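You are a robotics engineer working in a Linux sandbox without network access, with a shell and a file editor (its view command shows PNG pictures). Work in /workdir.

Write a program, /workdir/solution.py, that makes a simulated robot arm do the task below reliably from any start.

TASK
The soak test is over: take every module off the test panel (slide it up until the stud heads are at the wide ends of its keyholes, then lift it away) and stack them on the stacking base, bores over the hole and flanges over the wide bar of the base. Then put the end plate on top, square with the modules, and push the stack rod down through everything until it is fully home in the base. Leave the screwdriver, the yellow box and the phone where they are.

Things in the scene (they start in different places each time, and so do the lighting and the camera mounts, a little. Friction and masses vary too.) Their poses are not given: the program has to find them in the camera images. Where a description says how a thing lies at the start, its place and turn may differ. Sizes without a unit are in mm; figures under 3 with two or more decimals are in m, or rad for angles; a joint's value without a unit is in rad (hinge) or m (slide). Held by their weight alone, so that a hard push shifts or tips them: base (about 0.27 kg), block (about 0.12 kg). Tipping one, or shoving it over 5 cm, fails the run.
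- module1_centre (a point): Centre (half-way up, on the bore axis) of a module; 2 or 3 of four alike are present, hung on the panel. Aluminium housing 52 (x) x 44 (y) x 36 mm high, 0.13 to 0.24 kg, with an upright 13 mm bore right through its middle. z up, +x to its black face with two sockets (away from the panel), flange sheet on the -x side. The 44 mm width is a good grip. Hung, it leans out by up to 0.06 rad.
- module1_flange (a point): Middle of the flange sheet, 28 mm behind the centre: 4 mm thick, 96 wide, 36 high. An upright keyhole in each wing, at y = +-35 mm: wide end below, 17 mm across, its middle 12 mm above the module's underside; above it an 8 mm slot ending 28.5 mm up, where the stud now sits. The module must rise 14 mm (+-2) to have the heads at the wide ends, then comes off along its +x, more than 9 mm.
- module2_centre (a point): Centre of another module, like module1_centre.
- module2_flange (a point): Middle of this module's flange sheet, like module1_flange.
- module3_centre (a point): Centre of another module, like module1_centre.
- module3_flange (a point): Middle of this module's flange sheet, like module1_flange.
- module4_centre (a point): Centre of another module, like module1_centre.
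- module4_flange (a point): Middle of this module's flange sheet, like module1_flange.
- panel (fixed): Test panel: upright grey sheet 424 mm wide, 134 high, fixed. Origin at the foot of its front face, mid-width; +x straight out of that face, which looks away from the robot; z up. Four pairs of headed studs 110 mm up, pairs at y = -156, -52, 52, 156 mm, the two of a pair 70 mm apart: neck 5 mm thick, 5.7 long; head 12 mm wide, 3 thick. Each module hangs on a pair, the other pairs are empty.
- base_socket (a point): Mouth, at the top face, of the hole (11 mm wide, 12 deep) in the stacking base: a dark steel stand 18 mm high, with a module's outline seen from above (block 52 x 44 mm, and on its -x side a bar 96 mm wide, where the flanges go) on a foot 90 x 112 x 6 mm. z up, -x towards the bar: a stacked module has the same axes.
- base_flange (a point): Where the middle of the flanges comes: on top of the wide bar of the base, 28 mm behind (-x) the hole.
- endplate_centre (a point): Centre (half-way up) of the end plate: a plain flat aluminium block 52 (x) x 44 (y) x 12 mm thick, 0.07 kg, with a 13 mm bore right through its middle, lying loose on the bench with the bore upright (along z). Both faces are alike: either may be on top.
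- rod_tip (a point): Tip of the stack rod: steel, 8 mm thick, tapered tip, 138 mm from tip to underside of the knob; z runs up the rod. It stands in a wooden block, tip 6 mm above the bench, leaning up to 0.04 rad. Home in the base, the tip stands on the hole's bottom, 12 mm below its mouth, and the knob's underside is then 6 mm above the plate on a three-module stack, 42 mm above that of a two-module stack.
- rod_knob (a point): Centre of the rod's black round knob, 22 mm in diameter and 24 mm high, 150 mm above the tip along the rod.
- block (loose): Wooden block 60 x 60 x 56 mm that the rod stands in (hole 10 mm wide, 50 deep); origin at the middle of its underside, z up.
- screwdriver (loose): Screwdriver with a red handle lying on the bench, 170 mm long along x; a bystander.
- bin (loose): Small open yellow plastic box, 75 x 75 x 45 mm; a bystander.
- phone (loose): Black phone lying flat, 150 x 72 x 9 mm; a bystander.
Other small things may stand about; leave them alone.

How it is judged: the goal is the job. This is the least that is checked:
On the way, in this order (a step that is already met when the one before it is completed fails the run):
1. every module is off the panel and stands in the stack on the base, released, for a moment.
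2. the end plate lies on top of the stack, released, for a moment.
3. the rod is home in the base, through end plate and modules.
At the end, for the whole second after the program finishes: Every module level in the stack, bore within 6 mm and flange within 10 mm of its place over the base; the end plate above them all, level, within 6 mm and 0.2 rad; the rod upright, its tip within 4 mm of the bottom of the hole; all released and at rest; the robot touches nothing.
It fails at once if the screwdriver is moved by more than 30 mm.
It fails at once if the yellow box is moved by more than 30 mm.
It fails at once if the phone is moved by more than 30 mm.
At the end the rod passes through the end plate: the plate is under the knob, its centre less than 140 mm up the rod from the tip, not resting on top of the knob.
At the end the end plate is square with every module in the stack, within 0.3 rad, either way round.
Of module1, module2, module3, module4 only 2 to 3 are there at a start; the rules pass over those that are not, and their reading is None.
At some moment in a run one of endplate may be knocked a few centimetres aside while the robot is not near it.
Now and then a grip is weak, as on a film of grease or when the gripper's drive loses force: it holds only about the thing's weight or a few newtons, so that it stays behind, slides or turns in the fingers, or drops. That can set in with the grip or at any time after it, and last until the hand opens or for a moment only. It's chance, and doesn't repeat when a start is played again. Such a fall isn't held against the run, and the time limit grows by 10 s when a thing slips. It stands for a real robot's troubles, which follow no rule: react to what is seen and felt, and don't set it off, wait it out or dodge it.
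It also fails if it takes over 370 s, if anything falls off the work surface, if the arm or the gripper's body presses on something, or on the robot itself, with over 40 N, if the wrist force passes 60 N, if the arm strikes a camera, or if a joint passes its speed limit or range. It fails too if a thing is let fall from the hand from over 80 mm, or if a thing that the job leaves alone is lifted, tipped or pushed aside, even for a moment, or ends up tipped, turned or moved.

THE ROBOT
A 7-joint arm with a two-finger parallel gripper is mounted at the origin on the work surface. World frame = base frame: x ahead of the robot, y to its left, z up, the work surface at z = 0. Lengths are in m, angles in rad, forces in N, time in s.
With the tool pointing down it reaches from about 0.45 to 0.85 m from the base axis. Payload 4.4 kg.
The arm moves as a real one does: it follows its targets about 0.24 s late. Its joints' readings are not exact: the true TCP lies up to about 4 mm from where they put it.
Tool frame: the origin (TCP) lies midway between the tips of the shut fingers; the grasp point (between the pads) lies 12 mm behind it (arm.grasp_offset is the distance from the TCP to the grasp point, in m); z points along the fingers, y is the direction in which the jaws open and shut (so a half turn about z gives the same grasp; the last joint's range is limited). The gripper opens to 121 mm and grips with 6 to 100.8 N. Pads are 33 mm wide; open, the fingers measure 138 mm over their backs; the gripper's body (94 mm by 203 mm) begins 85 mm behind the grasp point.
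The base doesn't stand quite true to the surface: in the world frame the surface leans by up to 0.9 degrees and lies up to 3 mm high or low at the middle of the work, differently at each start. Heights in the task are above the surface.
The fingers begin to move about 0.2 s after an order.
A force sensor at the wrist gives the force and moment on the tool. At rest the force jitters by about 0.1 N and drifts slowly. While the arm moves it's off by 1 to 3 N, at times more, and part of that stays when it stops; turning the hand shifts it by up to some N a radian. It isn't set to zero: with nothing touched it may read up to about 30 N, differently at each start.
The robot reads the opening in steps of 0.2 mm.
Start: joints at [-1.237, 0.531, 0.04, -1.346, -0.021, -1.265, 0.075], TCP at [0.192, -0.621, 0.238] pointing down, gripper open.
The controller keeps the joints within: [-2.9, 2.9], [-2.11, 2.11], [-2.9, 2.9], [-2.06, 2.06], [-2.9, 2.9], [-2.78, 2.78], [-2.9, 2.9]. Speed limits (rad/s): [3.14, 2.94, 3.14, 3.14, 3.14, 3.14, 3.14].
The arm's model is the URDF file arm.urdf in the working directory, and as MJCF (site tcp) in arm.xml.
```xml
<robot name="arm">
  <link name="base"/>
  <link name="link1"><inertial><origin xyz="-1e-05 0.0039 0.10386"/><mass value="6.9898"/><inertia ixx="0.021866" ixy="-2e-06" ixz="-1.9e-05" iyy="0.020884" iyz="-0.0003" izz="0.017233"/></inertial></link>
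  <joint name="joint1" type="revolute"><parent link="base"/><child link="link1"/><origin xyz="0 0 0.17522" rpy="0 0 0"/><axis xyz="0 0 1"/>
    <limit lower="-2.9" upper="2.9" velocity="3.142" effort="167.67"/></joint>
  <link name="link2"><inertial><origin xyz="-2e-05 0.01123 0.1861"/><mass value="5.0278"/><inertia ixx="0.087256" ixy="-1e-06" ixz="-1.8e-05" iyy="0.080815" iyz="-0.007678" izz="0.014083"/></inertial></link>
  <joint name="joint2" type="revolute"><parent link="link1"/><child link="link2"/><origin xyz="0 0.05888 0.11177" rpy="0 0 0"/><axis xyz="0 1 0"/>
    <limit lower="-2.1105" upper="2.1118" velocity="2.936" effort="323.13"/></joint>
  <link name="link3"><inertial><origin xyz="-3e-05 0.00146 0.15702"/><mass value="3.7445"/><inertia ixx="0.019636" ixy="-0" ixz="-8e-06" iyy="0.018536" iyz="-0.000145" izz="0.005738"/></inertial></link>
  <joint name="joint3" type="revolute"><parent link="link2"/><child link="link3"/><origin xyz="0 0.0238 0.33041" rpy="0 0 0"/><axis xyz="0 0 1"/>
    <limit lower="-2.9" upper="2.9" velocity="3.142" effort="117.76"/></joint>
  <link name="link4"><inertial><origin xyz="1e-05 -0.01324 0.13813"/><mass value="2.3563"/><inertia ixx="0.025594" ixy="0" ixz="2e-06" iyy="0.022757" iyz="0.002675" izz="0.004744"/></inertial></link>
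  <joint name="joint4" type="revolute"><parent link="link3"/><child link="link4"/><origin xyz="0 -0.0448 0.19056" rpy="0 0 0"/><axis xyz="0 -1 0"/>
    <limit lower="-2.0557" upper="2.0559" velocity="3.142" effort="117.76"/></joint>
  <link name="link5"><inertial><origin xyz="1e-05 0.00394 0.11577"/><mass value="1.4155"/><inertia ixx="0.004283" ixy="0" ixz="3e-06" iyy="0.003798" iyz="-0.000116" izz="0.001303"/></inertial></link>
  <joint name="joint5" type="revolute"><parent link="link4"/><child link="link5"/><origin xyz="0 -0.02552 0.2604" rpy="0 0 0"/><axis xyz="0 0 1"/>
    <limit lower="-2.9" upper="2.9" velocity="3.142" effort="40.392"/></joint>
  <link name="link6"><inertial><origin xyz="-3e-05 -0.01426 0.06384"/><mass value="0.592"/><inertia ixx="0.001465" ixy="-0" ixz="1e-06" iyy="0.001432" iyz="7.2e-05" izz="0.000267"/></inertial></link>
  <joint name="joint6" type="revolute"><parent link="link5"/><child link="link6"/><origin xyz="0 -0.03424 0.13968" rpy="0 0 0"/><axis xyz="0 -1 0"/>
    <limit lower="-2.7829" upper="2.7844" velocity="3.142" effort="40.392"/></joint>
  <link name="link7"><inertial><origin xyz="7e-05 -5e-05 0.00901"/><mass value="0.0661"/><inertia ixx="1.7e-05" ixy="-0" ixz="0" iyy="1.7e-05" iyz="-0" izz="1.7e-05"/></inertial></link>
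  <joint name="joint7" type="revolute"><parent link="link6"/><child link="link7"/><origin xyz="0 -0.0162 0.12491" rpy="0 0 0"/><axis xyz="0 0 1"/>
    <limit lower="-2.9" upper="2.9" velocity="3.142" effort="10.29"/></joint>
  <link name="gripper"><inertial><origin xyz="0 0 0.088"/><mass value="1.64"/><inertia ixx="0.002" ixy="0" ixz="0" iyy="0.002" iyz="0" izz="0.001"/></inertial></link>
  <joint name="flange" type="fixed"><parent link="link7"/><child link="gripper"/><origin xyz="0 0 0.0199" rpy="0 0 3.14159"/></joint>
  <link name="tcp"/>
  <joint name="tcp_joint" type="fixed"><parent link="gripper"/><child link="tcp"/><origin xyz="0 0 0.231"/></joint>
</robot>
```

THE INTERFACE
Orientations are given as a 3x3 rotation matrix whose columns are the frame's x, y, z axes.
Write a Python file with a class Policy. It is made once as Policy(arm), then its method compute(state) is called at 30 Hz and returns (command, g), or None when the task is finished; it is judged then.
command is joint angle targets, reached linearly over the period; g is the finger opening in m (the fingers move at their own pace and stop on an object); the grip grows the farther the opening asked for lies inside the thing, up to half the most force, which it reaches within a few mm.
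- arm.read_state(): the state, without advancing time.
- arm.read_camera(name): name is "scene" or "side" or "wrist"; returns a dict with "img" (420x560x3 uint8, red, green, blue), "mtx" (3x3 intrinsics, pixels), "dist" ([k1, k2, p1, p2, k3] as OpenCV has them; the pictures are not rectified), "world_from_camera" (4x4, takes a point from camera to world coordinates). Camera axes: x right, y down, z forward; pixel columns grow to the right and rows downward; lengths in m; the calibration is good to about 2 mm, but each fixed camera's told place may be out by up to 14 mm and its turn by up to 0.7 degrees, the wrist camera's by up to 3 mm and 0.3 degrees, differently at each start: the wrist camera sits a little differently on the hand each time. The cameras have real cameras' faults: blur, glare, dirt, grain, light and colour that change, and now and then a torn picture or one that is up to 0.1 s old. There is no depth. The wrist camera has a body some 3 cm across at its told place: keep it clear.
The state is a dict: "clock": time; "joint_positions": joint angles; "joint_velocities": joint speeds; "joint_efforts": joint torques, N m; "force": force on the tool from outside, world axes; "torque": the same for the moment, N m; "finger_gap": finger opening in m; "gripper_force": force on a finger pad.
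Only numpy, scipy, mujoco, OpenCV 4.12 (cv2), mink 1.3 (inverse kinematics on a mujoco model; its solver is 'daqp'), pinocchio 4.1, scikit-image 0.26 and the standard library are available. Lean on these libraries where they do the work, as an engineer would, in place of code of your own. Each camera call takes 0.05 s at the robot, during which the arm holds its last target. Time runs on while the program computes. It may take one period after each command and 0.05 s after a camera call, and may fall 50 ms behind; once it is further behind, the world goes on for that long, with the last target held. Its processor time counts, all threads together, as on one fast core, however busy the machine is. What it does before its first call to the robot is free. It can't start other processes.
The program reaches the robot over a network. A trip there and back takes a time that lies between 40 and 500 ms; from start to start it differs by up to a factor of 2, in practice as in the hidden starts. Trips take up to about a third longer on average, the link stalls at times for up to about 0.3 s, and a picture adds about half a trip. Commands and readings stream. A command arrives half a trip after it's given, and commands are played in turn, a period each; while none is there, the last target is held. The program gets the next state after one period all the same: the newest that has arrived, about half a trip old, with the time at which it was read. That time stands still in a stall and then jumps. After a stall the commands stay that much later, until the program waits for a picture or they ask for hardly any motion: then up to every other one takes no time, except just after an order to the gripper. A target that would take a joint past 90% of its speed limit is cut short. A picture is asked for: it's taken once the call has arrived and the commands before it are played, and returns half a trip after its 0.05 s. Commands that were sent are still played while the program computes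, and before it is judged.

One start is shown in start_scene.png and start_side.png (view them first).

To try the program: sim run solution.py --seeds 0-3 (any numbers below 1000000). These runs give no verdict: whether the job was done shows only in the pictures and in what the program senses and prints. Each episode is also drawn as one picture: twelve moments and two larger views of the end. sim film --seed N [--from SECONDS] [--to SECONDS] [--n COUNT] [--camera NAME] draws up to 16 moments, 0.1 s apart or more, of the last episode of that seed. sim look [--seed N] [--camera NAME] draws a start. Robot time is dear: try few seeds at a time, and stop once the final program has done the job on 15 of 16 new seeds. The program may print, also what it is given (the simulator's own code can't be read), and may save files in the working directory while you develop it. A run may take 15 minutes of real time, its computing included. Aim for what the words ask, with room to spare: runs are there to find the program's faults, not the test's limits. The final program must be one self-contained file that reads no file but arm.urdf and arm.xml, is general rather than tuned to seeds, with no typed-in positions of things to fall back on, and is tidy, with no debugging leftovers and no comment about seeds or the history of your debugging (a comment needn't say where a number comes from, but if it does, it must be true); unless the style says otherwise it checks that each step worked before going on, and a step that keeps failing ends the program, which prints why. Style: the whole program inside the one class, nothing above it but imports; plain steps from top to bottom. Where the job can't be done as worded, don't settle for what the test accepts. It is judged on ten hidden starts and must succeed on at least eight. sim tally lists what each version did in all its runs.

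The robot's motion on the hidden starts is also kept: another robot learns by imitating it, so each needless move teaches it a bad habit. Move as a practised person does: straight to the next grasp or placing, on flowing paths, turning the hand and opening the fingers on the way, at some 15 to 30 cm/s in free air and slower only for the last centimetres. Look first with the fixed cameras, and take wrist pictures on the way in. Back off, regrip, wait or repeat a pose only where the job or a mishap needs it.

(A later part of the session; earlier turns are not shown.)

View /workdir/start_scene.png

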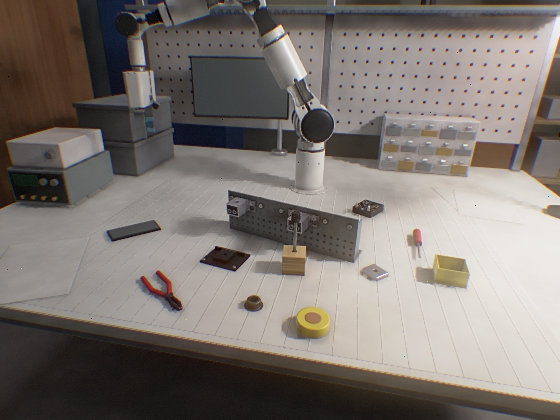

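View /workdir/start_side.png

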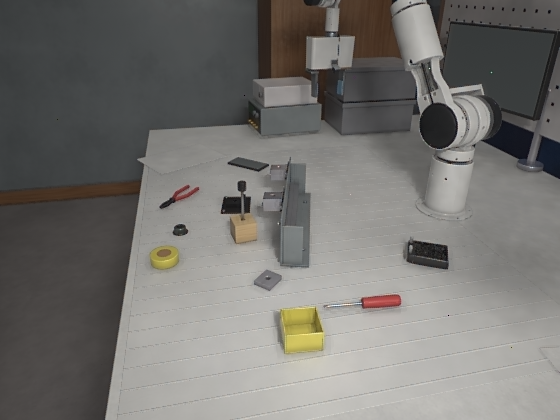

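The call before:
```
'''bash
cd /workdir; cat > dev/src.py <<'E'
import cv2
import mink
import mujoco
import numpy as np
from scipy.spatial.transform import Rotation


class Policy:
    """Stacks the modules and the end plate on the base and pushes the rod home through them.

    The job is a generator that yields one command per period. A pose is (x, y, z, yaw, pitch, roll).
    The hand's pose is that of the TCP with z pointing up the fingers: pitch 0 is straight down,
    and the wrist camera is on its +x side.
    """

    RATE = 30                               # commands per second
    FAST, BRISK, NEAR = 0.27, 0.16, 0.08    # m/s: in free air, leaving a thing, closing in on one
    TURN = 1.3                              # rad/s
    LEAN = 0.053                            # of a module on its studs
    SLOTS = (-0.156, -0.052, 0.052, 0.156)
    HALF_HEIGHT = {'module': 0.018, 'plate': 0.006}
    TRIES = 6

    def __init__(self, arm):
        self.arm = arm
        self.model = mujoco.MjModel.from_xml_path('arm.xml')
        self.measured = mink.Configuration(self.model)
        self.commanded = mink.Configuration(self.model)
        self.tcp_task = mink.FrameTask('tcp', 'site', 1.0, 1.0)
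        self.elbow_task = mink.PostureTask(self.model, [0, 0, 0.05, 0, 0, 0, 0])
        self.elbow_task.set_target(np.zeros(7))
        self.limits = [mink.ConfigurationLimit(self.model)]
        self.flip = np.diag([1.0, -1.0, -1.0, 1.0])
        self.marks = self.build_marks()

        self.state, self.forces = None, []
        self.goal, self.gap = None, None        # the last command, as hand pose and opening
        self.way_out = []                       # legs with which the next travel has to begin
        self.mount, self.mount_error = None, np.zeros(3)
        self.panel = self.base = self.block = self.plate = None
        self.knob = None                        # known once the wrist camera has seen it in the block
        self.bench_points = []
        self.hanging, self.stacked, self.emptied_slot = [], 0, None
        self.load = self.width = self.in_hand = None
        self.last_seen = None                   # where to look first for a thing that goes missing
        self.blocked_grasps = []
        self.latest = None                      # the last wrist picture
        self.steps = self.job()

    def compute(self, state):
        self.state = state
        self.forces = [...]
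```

```text
seed 14: ran (73.92 s, 0.12 s of it while the program computed)
  peaks (forces smoothed over 0.04 s; joint_speed as a share of its limit): {'wrist_N': 28.7, 'joint_speed': 0.28}
  printed:
    0.0 scene [ 0.4619  0.0322 -0.0004  0.1945  0.     -0.    ] 0.7085 [ 0.645 -0.095  0.018 -0.3    0.     0.   ] 0.6597 [ 0.648 -0.306  0.     0.     0.     0.   ] 0.4751
    0.0 fingers [-0.0011  0.0001  0.0009  0.0006 -0.      0.    ] 0.8041
    4.3 slots [0.6214 0.2445 0.6746 0.6845]
    4.3 shift [-0.005  -0.0099 -0.0016 -0.0003 -0.     -0.    ] base [ 0.0029  0.0037  0.0103  0.0741 -0.     -0.    ] 0.6221
    4.3   on bench? [ 0.3758  0.2541  0.0044  2.2984  0.     -0.    ] 0.2847
    4.3 scene plate [0.678 0.126 0.006 0.26  0.    0.   ] 0.5069
    6.8   sight 0.7253
    6.8 module [ 0.5138 -0.1256  0.1011  0.1918  0.053  -0.    ] [-0.0039 -0.0005 -0.0014  0.0015 -0.     -0.    ]
    8.7 grip 0.0439 24.8748
    11.8 base [-0.0005 -0.0046  0.0045 -0.0002 -0.     -0.    ] 0.5696
    11.8 held [ 0.0001  0.0001 -0.0002  0.     -0.     -0.    ] 0.69
    14.1 touch True -0.0006
    14.7 placed [ 0.0006 -0.0002 -0.     -0.001  -0.     -0.    ] 0.7184
    17.4   sight 0.7399
    17.4 module [ 0.4776  0.0797  0.0997  0.1936  0.053  -0.    ] [ 0.0006  0.0006  0.002  -0.0004 -0.     -0.    ]
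    19.3 grip 0.0439 50.3989
    22.8 base [-0.0001 -0.0002  0.0007 -0.0003 -0.     -0.    ] 0.5861
    22.8 held [ 0.0001  0.0001  0.0001  0.     -0.     -0.    ] 0.6618
    24.9 touch True 0.0003
    25.4 placed [ 0.0006 -0.0002  0.0002  0.0003 -0.     -0.    ] 0.6769
    28.4   sight 0.7096
    28.4 module [ 0.4594  0.1824  0.0989  0.1943  0.053  -0.    ] [ 0.0024  0.0005  0.0019 -0.0042 -0.     -0.    ]
    30.3 grip 0.0439 50.3082
    34.3 base [-0.     -0.0004  0.0007  0.     -0.     -0.    ] 0.6043
    34.3 held [ 0.0001  0.0001  0.0003  0.     -0.     -0.    ] 0.6718
    36.3 touch True 0.0003
    36.9 placed [ 0.0004 -0.0002  0.0003  0.0008 -0.     -0.    ] 0.6833
    36.9 grasp (np.float64(0.48613131513413177), array([0.678 , 0.126 , 0.0042, 0.26  , 0.    , 0.    ]), 0.044, np.float64(0.07511563470391157), np.float64(0.08539139772990871))
    39.6   sight 0.6336
    39.6 loose [ 0.6958  0.083   0.0078  0.4003 -0.     -0.    ] [ 0.0178 -0.043   0.0011  0.1403 -0.     -0.    ]
    39.6 grasp (np.float64(0.14032146373473026), array([0.6958, 0.083 , 0.0053, 0.4003, 0.    , 0.    ]), 0.044, np.float64(0.06365526232883108), np.float64(0.07368435737694905))
    42.2 grip 0.0437 30.3856
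    44.5 base [ 0.0001 -0.0006  0.0006  0.0013 -0.     -0.    ] 0.6081
    44.5 held [ 0.0005  0.0002  0.0002  0.      0.     -0.    ] 0.2176
    44.5 SLID [ 0.012  -0.0001  0.0001  0.0287  0.      0.    ] 0.276
    47.7 touch True 0.0003
    48.2 placed [-0.0007  0.0001  0.0001  0.005  -0.     -0.    ] 0.4972
    50.7   sight 0.4703
    50.7 block [ 0.0032  0.0033 -0.0003  0.2592 -0.      0.    ] knob [-0.0019  0.0044  0.156   0.0001 -0.     -0.    ] 0.4662
    53.0 grip 0.0211 50.4191
    55.4 knob in hand (array([ 0.0066, -0.0014,  0.0176,  0.01  ,  0.    , -0.    ]), np.float64(0.5785337127157014))
    55.4 bore [-0.0001 -0.0005  0.0005 -0.0052  0.     -0.    ] 0.6921
    55.4   screws 0.3215
    60.8 bottom True 0.0067
    62.0 bottom True 0.011
    62.5 bottom True 0.011
    64.2 bottom True 0.007
    65.9 bottom True 0.0072
    68.2   sight 0.6392
    68.2 END False [-0.005  -0.0028  0.138  -0.0037  0.      0.    ]
    71.4 PRESSED True 0.0066
    Stopped: the rod sticks short of home
    LOG data/t16409641.pkl
seed 15: ran (117.97 s, 1.06 s of it while the program computed)
  peaks (forces smoothed over 0.04 s; joint_speed as a share of its limit): {'wrist_N': 20.41, 'joint_speed': 0.51}
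  printed:
    0.0 scene [ 0.4672  0.0141 -0.0011  0.1884  0.      0.    ] 0.686 [ 0.675  0.1    0.018 -0.15   0.     0.   ] 0.5968 [ 0.684 -0.102  0.     0.     0.     0.   ] 0.4142
    0.0 fingers [ 0.0001  0.0035  0.0024  0.001  -0.      0.    ] 0.8133
    4.2 slots [0.5943 0.253  0.2589 0.638 ]
    4.2 shift [-0.0153 -0.0173 -0.0023 -0.0132 -0.      0.    ] base [-0.0027  0.0094  0.0096  0.0716 -0.     -0.    ] 0.5665
    4.2   on bench? [ 0.6004 -0.1718  0.0037  2.9216  0.     -0.    ] 0.619
    6.5   sight 0.7125
    6.5 module [0.4586 0.1577 0.1005 0.1769 0.053  0.    ] [ 0.0034  0.0009  0.0027 -0.0008 -0.      0.    ]
    8.6 grip 0.0439 50.3448
    12.0 base [ 0.0066  0.0004  0.0045 -0.0023 -0.     -0.    ] 0.5689
    12.0 held [ 0.0002 -0.0001 -0.0002  0.     -0.      0.    ] 0.6693
    14.4 touch True -0.0015
    14.9 placed [ 0.0006 -0.0002  0.     -0.0007 -0.      0.    ] 0.6935
    17.8   sight 0.7154
    17.8 module [ 0.5066 -0.1513  0.0972  0.1755  0.053   0.    ] [-0.003   0.0003 -0.0002  0.0027  0.      0.    ]
    19.7 grip 0.0439 50.3665
    23.4 base [ 0.     -0.0002  0.0013 -0.0012 -0.     -0.    ] 0.5913
    23.4 held [ 0.0004 -0.     -0.0004  0.      0.      0.    ] 0.6174
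    25.5 touch True -0.0001
    26.1 placed [ 0.0005 -0.0001 -0.0004  0.0051 -0.     -0.    ] 0.6674
    26.1 grasp (np.float64(1.979307650669801), array([ 0.5887, -0.1692,  0.0043, -0.22  , -0.25  ,  0.    ]), 0.044, np.float64(0.007660778056988191), np.float64(0.013209412474850121))
    29.2   sight 0.57
    29.2 loose [ 0.598  -0.1729  0.003   2.9093  0.      0.    ] [-0.0024 -0.0011 -0.0001 -0.0123  0.      0.    ]
    29.2 grasp (np.float64(2.0348421878719694), array([ 0.5863, -0.1701,  0.0042, -0.2323, -0.25  ,  0.    ]), 0.044, np.float64(0.004783303304872758), np.float64(0.015127520380264034))
    31.7 grip 0.0431 50.4806
    34.7 base [ 0.0096 -0.005  -0.003   0.2174  0.      0.    ] 0.2235
    34.7 held [0.0003 0.0004 0.0002 0.     0.     0.    ] 0.4256
    36.7 touch True 0.0003
    37.2 placed [ 0.0017  0.0002 -0.0001  0.0143 -0.      0.    ] 0.5831
    39.8   sight 0.455
    39.8 block [ 0.01    0.0115 -0.0001 -0.0537 -0.      0.    ] knob [ 0.0042  0.0025  0.156   0.0001 -0.     -0.    ] 0.7246
    42.1 grip 0.0213 51.2266
    42.4 SLIP rod 0.0217 6.0415 [ 0.6827 -0.1057  0.1435 -0.0807  0.0315 -0.0229]
    44.4   sight 0.5082
    44.4 block [ 0.0002  0.     -0.0002 -0.0316 -0.      0.    ] knob [ 0.0044  0.0029  0.156   0.0004 -0.     -0.    ] 0.6808
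    46.7 grip 0.0211 50.4198
    49.1 knob in hand (array([ 0.0056,  0.0004,  0.01  ,  0.0043,  0.    , -0.    ]), np.float64(0.36556308316466174))
    49.1 bore [ 0.002  -0.0006 -0.0005 -0.0479 -0.      0.    ] 0.5796
    49.1   screws 0.6797
    49.1 RETURN ROD
    49.1   screws 0.6797
    49.1   on stack? [ 0.6655  0.0919  0.0961 -0.1271 -0.     -0.    ] 0.5761
    49.1   on stack? [ 0.6657  0.0918  0.0964  0.2324 -0.     -0.    ] 0.5963
    49.1   on stack? [ 0.6657  0.0919  0.0964 -0.993  -0.     -0.    ] 0.4532
    49.1   on stack? [ 0.6656  0.0921  0.0966  1.0106 -0.     -0.    ] 0.6066
    49.1   on bench? [ 0.8269 -0.0234  0.0062  2.6047  0.     -0.    ] 0.3537
    54.8 LOOK FOR plate [ 0.6635  0.0925  0.0186 -0.0807 -0.     -0.    ]
    56.8   screws 0.6875
    56.8   on stack? [ 0.665   0.0922  0.0957 -0.0795 -0.     -0.    ] 0.5169
    56.8   on stack? [ 0.665   0.0922  0.0962 -1.058  -0.     -0.    ] 0.4333
    56.8   on stack? [ 0.6649  0.0924  0.0961  0.938  -0.     -0.    ] 0.4869
    56.8   on stack? [ 0.6339  0.0913  0.0965  0.0963 -0.     -0.    ] 0.2702
    56.8   on bench? [ 0.6807 -0.1299  0.004   1.645  -0.      0.    ] 0.3084
    58.7   screws 0.7047
    58.7   on stack? [ 0.6602  0.0913  0.0959 -0.0402  0.     -0.    ] 0.4545
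    58.7   on stack? [ 0.6596  0.0913  0.0967  1.3184  0.     -0.    ] 0.5009
    58.7   on stack? [ 0.6599  0.0911  0.0968 -1.0363 -0.      0.    ] 0.4078
    58.7   on stack? [ 0.6598  0.0915  0.0963  0.6233  0.     -0.    ] 0.4268
    58.7   on bench? [ 0.6912 -0.1214  0.0042  1.4838 -0.     -0.    ] 0.3022
    61.0   screws 0.6398
    61.0   on stack? [ 0.6635  0.0986  0.0963 -0.0064  0.     -0.    ] 0.5157
    61.0   on stack? [ 0.6635  0.0988  0.0963 -1.425   0.     -0.    ] 0.458
    61.0   on stack? [ 0.6632  0.0991  0.0967  0.87   -0.     -0.    ] 0.4068
    61.0   on stack? [ 0.6635  0.0989  0.0968 -0.656  -0.     -0.    ] 0.4604
    61.0   on bench? [ 0.641   0.4691  0.01    0.9189 -0.      0.    ] 0.3283
    63.0   screws 0.7031
    63.0   on stack? [ 0.6677  0.0952  0.0962 -0.1523 -0.      0.    ] 0.534
    63.0   on stack? [ 0.6678  0.0952  0.0966 -1.0029 -0.     -0.    ] 0.5398
    63.0   on stack? [ 0.6675  0.0953  0.0962  0.6285 -0.     -0.    ] 0.5517
    63.0   on stack? [ 0.638   0.1023  0.0965 -1.325   0.     -0.    ] 0.3589
    63.0   on bench? [ 0.827  -0.0198  0.0061  2.9465  0.     -0.    ] 0.3126
    65.5   screws 0.6914
    65.5   on stack? [ 0.6627  0.084   0.0964 -0.066   0.     -0.    ] 0.4094
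    65.5   on stack? [ 0.6647  0.0833  0.0967  1.1653 -0.     -0.    ] 0.4709
    65.5   on stack? [ 0.6642  0.0839  0.0963 -0.7831 -0.     -0.    ] 0.4635
    65.5   on stack? [ 0.6356  0.085   0.0968  0.7031 -0.     -0.    ] 0.2108
    65.5   on bench? [ 0.7726 -0.2753  0.0031  0.2785 -0.     -0.    ] 0.342
    67.5   screws 0.6583
    67.5   on stack? [ 0.6582  0.0822  0.0964 -0.1537 -0.     -0.    ] 0.5442
    67.5   on stack? [ 0.6582  0.0818  0.0969  1.2358 -0.     -0.    ] 0.6375
    67.5 grasp (np.float64(2.0605672265967643), array([ 0.6582,  0.0818,  0.0981,  1.2358, -0.25  ,  0.    ]), 0.044, np.float64(0.008678181915470259), np.float64(0.008678181915470259))
    70.0   sight 0.5288
    70.0 loose [ 0.6637  0.0925  0.094   1.2359 -0.     -0.    ] [ 0.0055  0.0107 -0.0029  0.0001 -0.     -0.    ]
    70.0 grasp (np.float64(2.3632797349187813), array([ 0.6597,  0.0812,  0.0952,  1.2359, -0.25  ,  0.    ]), 0.044, np.float64(0.007476804480021539), np.float64(0.007476804480021539))
    72.5 grip 0.0407 0.0
    73.1 LOOK FOR plate [ 0.6597  0.0812  0.0952  1.2359 -0.25    0.    ]
    75.0   screws 0.6962
    75.0   on stack? [ 0.6647  0.0918  0.0956 -0.0944 -0.     -0.    ] 0.5197
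    75.0   on stack? [ 0.6647  0.0919  0.096  -1.0914 -0.     -0.    ] 0.4974
    75.0   on stack? [ 0.6645  0.0919  0.0967  0.4102 -0.     -0.    ] 0.5827
    75.0   on stack? [ 0.6647  0.0919  0.0964  1.2871 -0.     -0.    ] 0.5118
    75.0   on bench? [ 0.8232 -0.0202  0.006   0.0421  0.      0.    ] 0.4246
    75.0 grasp (np.float64(0.1331329190978969), array([ 0.8232, -0.0202,  0.0036,  0.0421,  0.    ,  0.    ]), 0.044, np.float64(0.0797498992970405), np.float64(0.09453794591918643))
    77.5   sight 0.4192
    77.5 loose [ 0.8178 -0.02    0.0058  2.0669  0.      0.    ] [-0.0054  0.0001 -0.0003  2.0248 -0.     -0.    ]
    77.5 grasp (np.float64(0.4539941377363256), array([ 0.8178, -0.02  ,  0.0033,  0.4961,  0.    ,  0.    ]), 0.052, np.float64(0.0429850891491928), np.float64(0.05227755903484034))
    80.2 grip 0.0413 0.0015
    80.8 LOOK FOR plate [ 0.8178 -0.02    0.0033  0.4961  0.      0.    ]
    82.8   screws 0.0
    82.8   on stack? [ 0.7061  0.048   0.0967 -1.6536 -0.     -0.    ] 0.4643
    82.8   on stack? [ 0.7065  0.0481  0.0967 -0.564  -0.     -0.    ] 0.2866
    82.8   on stack? [ 0.7027  0.0494  0.0964 -0.0316 -0.     -0.    ] 0.4399
    82.8   on stack? [ 0.7049  0.0493  0.0967  0.7868 -0.     -0.    ] 0.4085
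    82.8   on bench? [ 0.8159 -0.0189  0.006   1.8368 -0.     -0.    ] 0.4498
    82.8 grasp (np.float64(1.090732608371045), array([ 0.8159, -0.0189,  0.0073,  0.266 ,  0.25  ,  0.    ]), 0.052, np.float64(0.07919234497850812), np.float64(0.09156499557964537))
    85.0   sight 0.39
    85.0 loose [ 0.8192 -0.0178  0.0058  1.4592 -0.     -0.    ] [ 0.0033  0.0011 -0.0002 -0.3775 -0.     -0.    ]
    85.0 grasp (np.float64(0.37754430097344005), array([ 0.8192, -0.0178,  0.0033, -0.1115,  0.    ,  0.    ]), 0.052, np.float64(0.06655681223079732), np.float64(0.08155164815722893))
    87.7 grip 0.0413 0.0001
    88.3 LOOK FOR plate [ 0.8192 -0.0178  0.0033 -0.1115  0.      0.    ]
    90.3   screws 0.0
    90.3   on stack? [ 0.706   0.0485  0.0967 -1.6468 -0.     -0.    ] 0.5558
    90.3 grasp (np.float64(2.159493885381898), array([0.7051, 0.0365, 0.0942, 1.4948, 0.    , 0.    ]), 0.044, np.float64(0.01407643979092632), np.float64(0.01407643979092632))
    92.7   sight 0.2387
    92.7   sight 0.2403
    92.7   sight 0.201
    92.7 LOOK FOR plate [ 0.706   0.0485  0.0967 -1.6468 -0.     -0.    ]
    95.9   screws 0.6811
    95.9   on stack? [ 0.6658  0.0899  0.0958 -0.0632 -0.     -0.    ] 0.4841
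    95.9   on stack? [ 0.6658  0.0899  0.0965  1.2665 -0.     -0.    ] 0.4702
    95.9   on stack? [ 0.6663  0.0894  0.0966 -1.1372 -0.     -0.    ] 0.4286
    95.9   on stack? [ 0.6815  0.0606  0.0966 -0.1819  0.     -0.    ] 0.3902
    95.9   on bench? [ 0.8247 -0.0205  0.0063 -0.1369 -0.     -0.    ] 0.3354
    98.0   screws 0.7066
    98.0   on stack? [ 0.6602  0.0913  0.0959 -0.0392  0.     -0.    ] 0.4698
    98.0   on stack? [ 0.6596  0.0912  0.0967  1.3184  0.     -0.    ] 0.4887
    98.0   on stack? [ 0.6599  0.0912  0.0964 -1.0727 -0.     -0.    ] 0.4435
    98.0   on stack? [ 0.6596  0.0915  0.0962  0.6705  0.     -0.    ] 0.4424
    98.0   on bench? [ 0.6311  0.1359  0.0064  1.6892 -0.      0.    ] 0.292
    100.2   screws 0.6087
    100.2   on stack? [ 0.6634  0.0985  0.0963 -0.0117  0.     -0.    ] 0.5269
    100.2   on stack? [ 0.6635  0.0989  0.0964 -1.3533  0.     -0.    ] 0.5116
    100.2   on stack? [ 0.6633  0.0991  0.0967  0.9896 -0.     -0.    ] 0.4227
    100.2   on stack? [ 0.6635  0.0988  0.0964 -0.5405  0.     -0.    ] 0.4567
    100.2   on bench? [ 0.6421  0.4678  0.0098  0.8473  0.     -0.    ] 0.2765
    102.3   screws 0.6974
    102.3   on stack? [ 0.6686  0.0951  0.0962 -0.135  -0.      0.    ] 0.4381
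    102.3   on stack? [ 0.6677  0.0952  0.0966 -1.0394 -0.     -0.    ] 0.5593
    102.3   on stack? [ 0.6676  0.0952  0.0961  0.6487 -0.     -0.    ] 0.5331
    102.3   on stack? [ 0.6378  0.1025  0.0965 -1.3278 -0.     -0.    ] 0.3478
    102.3   on bench? [ 0.8257 -0.0159  0.0061  2.9843  0.     -0.    ] 0.3403
    104.8   screws 0.7057
    104.8   on stack? [ 0.6627  0.0841  0.0963 -0.0623  0.     -0.    ] 0.4142
    104.8   on stack? [ 0.6644  0.0836  0.0963  1.0992 -0.     -0.    ] 0.4764
    104.8   on stack? [ 0.6642  0.0838  0.0961 -0.8102 -0.     -0.    ] 0.479
    104.8   on stack? [ 0.6345  0.0851  0.0968  0.6243 -0.     -0.    ] 0.2963
    104.8   on bench? [ 0.813  -0.0182  0.006   1.893  -0.      0.    ] 0.4175
    104.8 grasp (np.float64(1.1469351668693835), array([ 0.813 , -0.0182,  0.0073,  0.3222,  0.25  ,  0.    ]), 0.052, np.float64(0.07170845905520513), np.float64(0.08361819826712387))
    107.1   sight 0.4396
    107.1 loose [ 0.8193 -0.0154  0.0057  1.4807 -0.     -0.    ] [ 0.0062  0.0027 -0.0004 -0.4123 -0.     -0.    ]
    107.1 grasp (np.float64(1.1585138805290152), array([ 0.8193, -0.0154,  0.0032,  1.4807,  0.    ,  0.    ]), 0.044, np.float64(0.04208126147215305), np.float64(0.05233669405500049))
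    110.3 grip 0.0403 0.0
    110.9 LOOK FOR plate [ 0.8193 -0.0154  0.0032  1.4807  0.      0.    ]
    113.1   screws 0.0886
    113.1   on stack? [ 0.7058  0.0492  0.0967 -1.641  -0.     -0.    ] 0.5564
    113.1 grasp (np.float64(2.2455000027998135), array([ 0.7058,  0.0492,  0.1014, -0.0702,  0.5   ,  0.    ]), 0.052, np.float64(0.018588586160246712), np.float64(0.018588586160246712))
    115.1   sight 0.2857
    115.1   sight 0.2911
    115.1   sight 0.2683
    Stopped: the plate does not get onto the stack
    LOG data/t41555721.pkl
seed 16: ran (78.55 s, 0.22 s of it while the program computed)
  peaks (forces smoothed over 0.04 s; joint_speed as a share of its limit): {'wrist_N': 21.09, 'joint_speed': 0.4}
  printed:
    0.0 scene [ 0.47    0.0702 -0.0011  0.4665  0.     -0.    ] 0.6861 [0.63  0.035 0.018 0.    0.    0.   ] 0.5303 [0.618 0.27  0.    0.    0.    0.   ] 0.4532
    0.0 fingers [-0.0016  0.0009  0.0021 -0.0006 -0.     -0.    ] 0.8004
    4.0 slots [0.6244 0.6929 0.238  0.7172]
    4.0 shift [-0.0256 -0.0127  0.0015  0.01    0.     -0.    ] base [ 0.0044 -0.0016  0.0094  0.2032 -0.      0.    ] 0.7357
    4.0   on bench? [ 0.4206  0.0668  0.0074  2.2344 -0.     -0.    ] 0.3578
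    4.0 scene plate [ 0.549 -0.285  0.006  2.34   0.     0.   ] 0.3458
    6.1   sight 0.761
    6.1 module [ 0.5409 -0.0672  0.1045  0.4773  0.053  -0.    ] [-0.0031  0.0008  0.001   0.0002  0.     -0.    ]
    7.7 grip 0.0439 20.1717
    10.5 base [ 0.001  -0.0012  0.0026 -0.0005 -0.     -0.    ] 0.5882
    10.5 held [ 0.0008  0.0003 -0.0012 -0.      0.     -0.    ] 0.6209
    11.9 touch True 0.0021
    12.3 placed [ 0.0006 -0.0001 -0.0019 -0.0033  0.      0.    ] 0.7449
    14.3   sight 0.7676
    14.3 module [ 0.495   0.0262  0.1042  0.4778  0.053  -0.    ] [-0.001   0.0014  0.0019  0.0004  0.     -0.    ]
    15.9 grip 0.0439 50.349
    18.3 SLIP module 0.0403 0.0 [0.5367 0.0399 0.1113 0.4095 0.0407 0.009 ]
    18.7 LOOK FOR module [0.5367 0.0399 0.1113 0.4095 0.0407 0.009 ]
    20.4   on slot? 0.6905
    22.0   sight 0.7699
    22.0 module [ 0.4956  0.0249  0.1041  0.4777  0.053  -0.    ] [-0.0002  0.0016  0.0007  0.0006  0.     -0.    ]
    23.6 grip 0.0439 50.3329
    26.4 base [-0.     -0.0004 -0.0013  0.0032 -0.     -0.    ] 0.6142
    26.4 held [ 0.0003  0.0003 -0.0005  0.      0.     -0.    ] 0.6888
    28.5 touch True -0.0022
    28.9 placed [ 0.0007  0.0001 -0.0008 -0.0069 -0.      0.    ] 0.7388
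    31.4   sight 0.7059
    31.4 module [ 0.4026  0.2132  0.1027  0.4774  0.053  -0.    ] [ 0.003   0.0023  0.0044  0.0023  0.     -0.    ]
    33.0 grip 0.0439 50.3496
    36.5 base [ 0.     -0.0007 -0.0003  0.0025 -0.     -0.    ] 0.6286
    36.5 held [ 0.0002  0.0003 -0.0005  0.      0.     -0.    ] 0.6963
    38.8 touch True -0.0015
    39.3 placed [ 0.0009  0.0001 -0.0006 -0.0045 -0.      0.    ] 0.7424
    39.3 grasp (np.float64(0.5665700133324867), array([ 0.549 , -0.285 ,  0.0079,  0.7692,  0.    ,  0.    ]), 0.052, np.float64(0.02928826162207051), np.float64(0.03788947007575289))
    42.4   sight 0.4584
    42.4 loose [ 0.5495 -0.2979  0.0104  2.3121  0.      0.    ] [ 0.0005 -0.0129 -0.     -0.0279  0.      0.    ]
    42.4 grasp (np.float64(0.02786159508202335), array([ 0.5495, -0.2979,  0.0079,  0.7413,  0.    ,  0.    ]), 0.052, np.float64(0.041689569964541685), np.float64(0.04958557160471703))
    44.6 grip 0.0487 45.6229
    45.2 LOOK FOR plate [ 0.5495 -0.2979  0.0079  0.7413  0.      0.    ]
    47.3   screws 0.0
    47.3   on stack? [ 0.5651 -0.0237  0.1366  0.7204 -0.     -0.    ] 0.0451
    47.3   on stack? [ 0.5653 -0.0239  0.1366 -0.8744 -0.     -0.    ] 0.033
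    47.3   on stack? [ 0.5696 -0.0228  0.1366  1.4343 -0.     -0.    ] 0.034
    47.3   on stack? [ 0.5934 -0.0227  0.1366  0.4293 -0.     -0.    ] 0.0749
    47.3   on bench? [ 0.5492 -0.2987  0.0105  0.962   0.     -0.    ] 0.553
    47.3 grasp (np.float64(1.0853473318141378), array([ 0.5492, -0.2987,  0.008 , -0.6088,  0.    ,  0.    ]), 0.052, np.float64(0.06338166557429872), np.float64(0.07667786776686168))
    49.3   sight 0.5461
    49.3 loose [ 0.5498 -0.2966  0.0101  0.9292 -0.      0.    ] [ 0.0006  0.0021 -0.0004 -0.0327 -0.      0.    ]
    49.3 grasp (np.float64(0.03272679359208841), array([ 0.5498, -0.2966,  0.0076, -0.6416,  0.    ,  0.    ]), 0.052, np.float64(0.06409362132598237), np.float64(0.07782003923835021))
    51.5 grip 0.0517 50.4276
    54.1 base [ 0.0009 -0.0018 -0.0006 -0.029  -0.     -0.    ] 0.4084
    54.1 held [0.0002 0.0004 0.0003 0.     0.     0.    ] 0.4382
    56.2 touch True -0.0019
    56.7 placed [ 0.0012 -0.0014  0.0012  0.0499  0.      0.    ] 0.6272
    59.1   sight 0.4715
    59.1 block [ 0.0119  0.0038 -0.0003 -0.1988 -0.     -0.    ] knob [ 0.0027 -0.0029  0.156  -0.0001  0.     -0.    ] 0.5689
    61.0 grip 0.0211 50.4206
    63.4 knob in hand (array([-0.0033, -0.0001,  0.0015, -0.0033, -0.    ,  0.    ]), np.float64(0.6438738588761138))
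    63.4 bore [ 0.001  -0.0016 -0.     -0.0058  0.      0.    ] 0.7939
    63.4   screws 0.2779
    68.2 bottom True 0.0074
    69.1 bottom True 0.012
    69.5 bottom True 0.0126
    71.0 bottom True 0.0078
    71.3 bottom True 0.006
    72.8   sight 0.5721
    72.8 END False [-0.0021  0.0038  0.138  -1.5801 -0.      0.    ]
    76.2 PRESSED True -0.002
    LOG data/t294293907.pkl
seed 17: ran (48.88 s, 0.09 s of it while the program computed)
  peaks (forces smoothed over 0.04 s; joint_speed as a share of its limit): {'wrist_N': 15.78, 'joint_speed': 0.19}
  printed:
    0.0 scene [ 0.4034 -0.1637 -0.0007 -0.5136 -0.      0.    ] 0.7145 [0.635 0.03  0.018 0.3   0.    0.   ] 0.6654 [0.612 0.234 0.    0.    0.    0.   ] 0.501
    0.0 fingers [ 0.0018  0.0009  0.0026 -0.001   0.     -0.    ] 0.8212
    3.2 slots [0.6817 0.2166 0.7221 0.244 ]
    3.2 shift [-0.0157 -0.0063 -0.0018  0.0134 -0.      0.    ] base [ 0.0044 -0.0008  0.0084 -0.0663 -0.     -0.    ] 0.6292
    3.2   on bench? [ 0.6034 -0.1682  0.0043  2.6419  0.     -0.    ] 0.6465
    5.2   sight 0.7756
    5.2 module [ 0.4404 -0.1379  0.1006 -0.4991  0.053   0.    ] [ 0.001   0.001   0.0016  0.0004 -0.      0.    ]
    7.0 grip 0.0439 50.328
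    10.5 base [ 0.0073  0.0039  0.0051 -0.0008 -0.     -0.    ] 0.5288
    10.5 held [-0.0001  0.0001 -0.0003  0.      0.     -0.    ] 0.7086
    12.3 touch True 0.0003
    12.8 placed [ 0.0006 -0.0001  0.0001  0.0007  0.      0.    ] 0.7524
    16.2   sight 0.7432
    16.2 module [ 0.3371 -0.3191  0.0984 -0.4993  0.053   0.    ] [-0.0018  0.0029  0.0004  0.0017  0.      0.    ]
    17.9 grip 0.0439 50.3413
    22.1 base [ 0.0001 -0.0005 -0.0001 -0.002  -0.     -0.    ] 0.5527
    22.1 held [-0.      0.0001 -0.0003  0.      0.     -0.    ] 0.6479
    24.0 touch True 0.0002
    24.4 placed [ 0.0006 -0.0002 -0.0002  0.0018  0.      0.    ] 0.6858
    24.4 grasp (np.float64(0.7326714165577224), array([ 0.6034, -0.1682,  0.0048, -0.4997,  0.    ,  0.    ]), 0.044, np.float64(0.030064987132080535), np.float64(0.03905631363332926))
    26.7   sight 0.5955
    26.7 loose [ 0.5735 -0.2087  0.0066  2.6419 -0.      0.    ] [-0.0299 -0.0405 -0.0007  0.     -0.      0.    ]
    26.7 grasp (np.float64(2.7293998764665872e-05), array([ 0.5735, -0.2087,  0.0041, -0.4997,  0.    ,  0.    ]), 0.044, np.float64(0.07597042633419263), np.float64(0.07878670863229029))
    29.1 grip 0.0436 50.4015
    31.4 base [ 0.0001 -0.0008 -0.0002 -0.0005 -0.     -0.    ] 0.591
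    31.4 held [-0.0004 -0.0001  0.      0.      0.     -0.    ] 0.3968
    33.2 touch True 0.0003
    33.7 placed [ 0.0008  0.0002  0.0003 -0.0025 -0.      0.    ] 0.565
    36.0   sight 0.5178
    36.0 block [ 0.0216  0.0082  0.0001 -0.1491 -0.     -0.    ] knob [ 0.0022 -0.0041  0.156   0.0014  0.      0.    ] 0.6241
    38.1 grip 0.0213 51.225
    40.6 knob in hand (array([ 0.0051,  0.0031,  0.0154, -0.0059,  0.    , -0.    ]), np.float64(0.479925920414144))
    40.6 bore [ 0.0007 -0.0012  0.0002 -0.0019 -0.     -0.    ] 0.7733
    40.6   screws 0.2604
    45.1 bottom True 0.0067
    45.4 bottom True 0.0034
    46.9   sight 0.5819
    46.9 END True [-0.0074  0.0036  0.138   0.0169  0.     -0.    ]
    LOG data/t449578161.pkl
seed 14 drawn, picture: /workdir/pics/film_23_14.png
seed 15 drawn, picture: /workdir/pics/film_23_15.png
seed 16 drawn, picture: /workdir/pics/film_23_16.png
seed 17 drawn, picture: /workdir/pics/film_23_17.png
4 run

real	2m41.829s
user	0m0.057s
sys	0m0.019s
```

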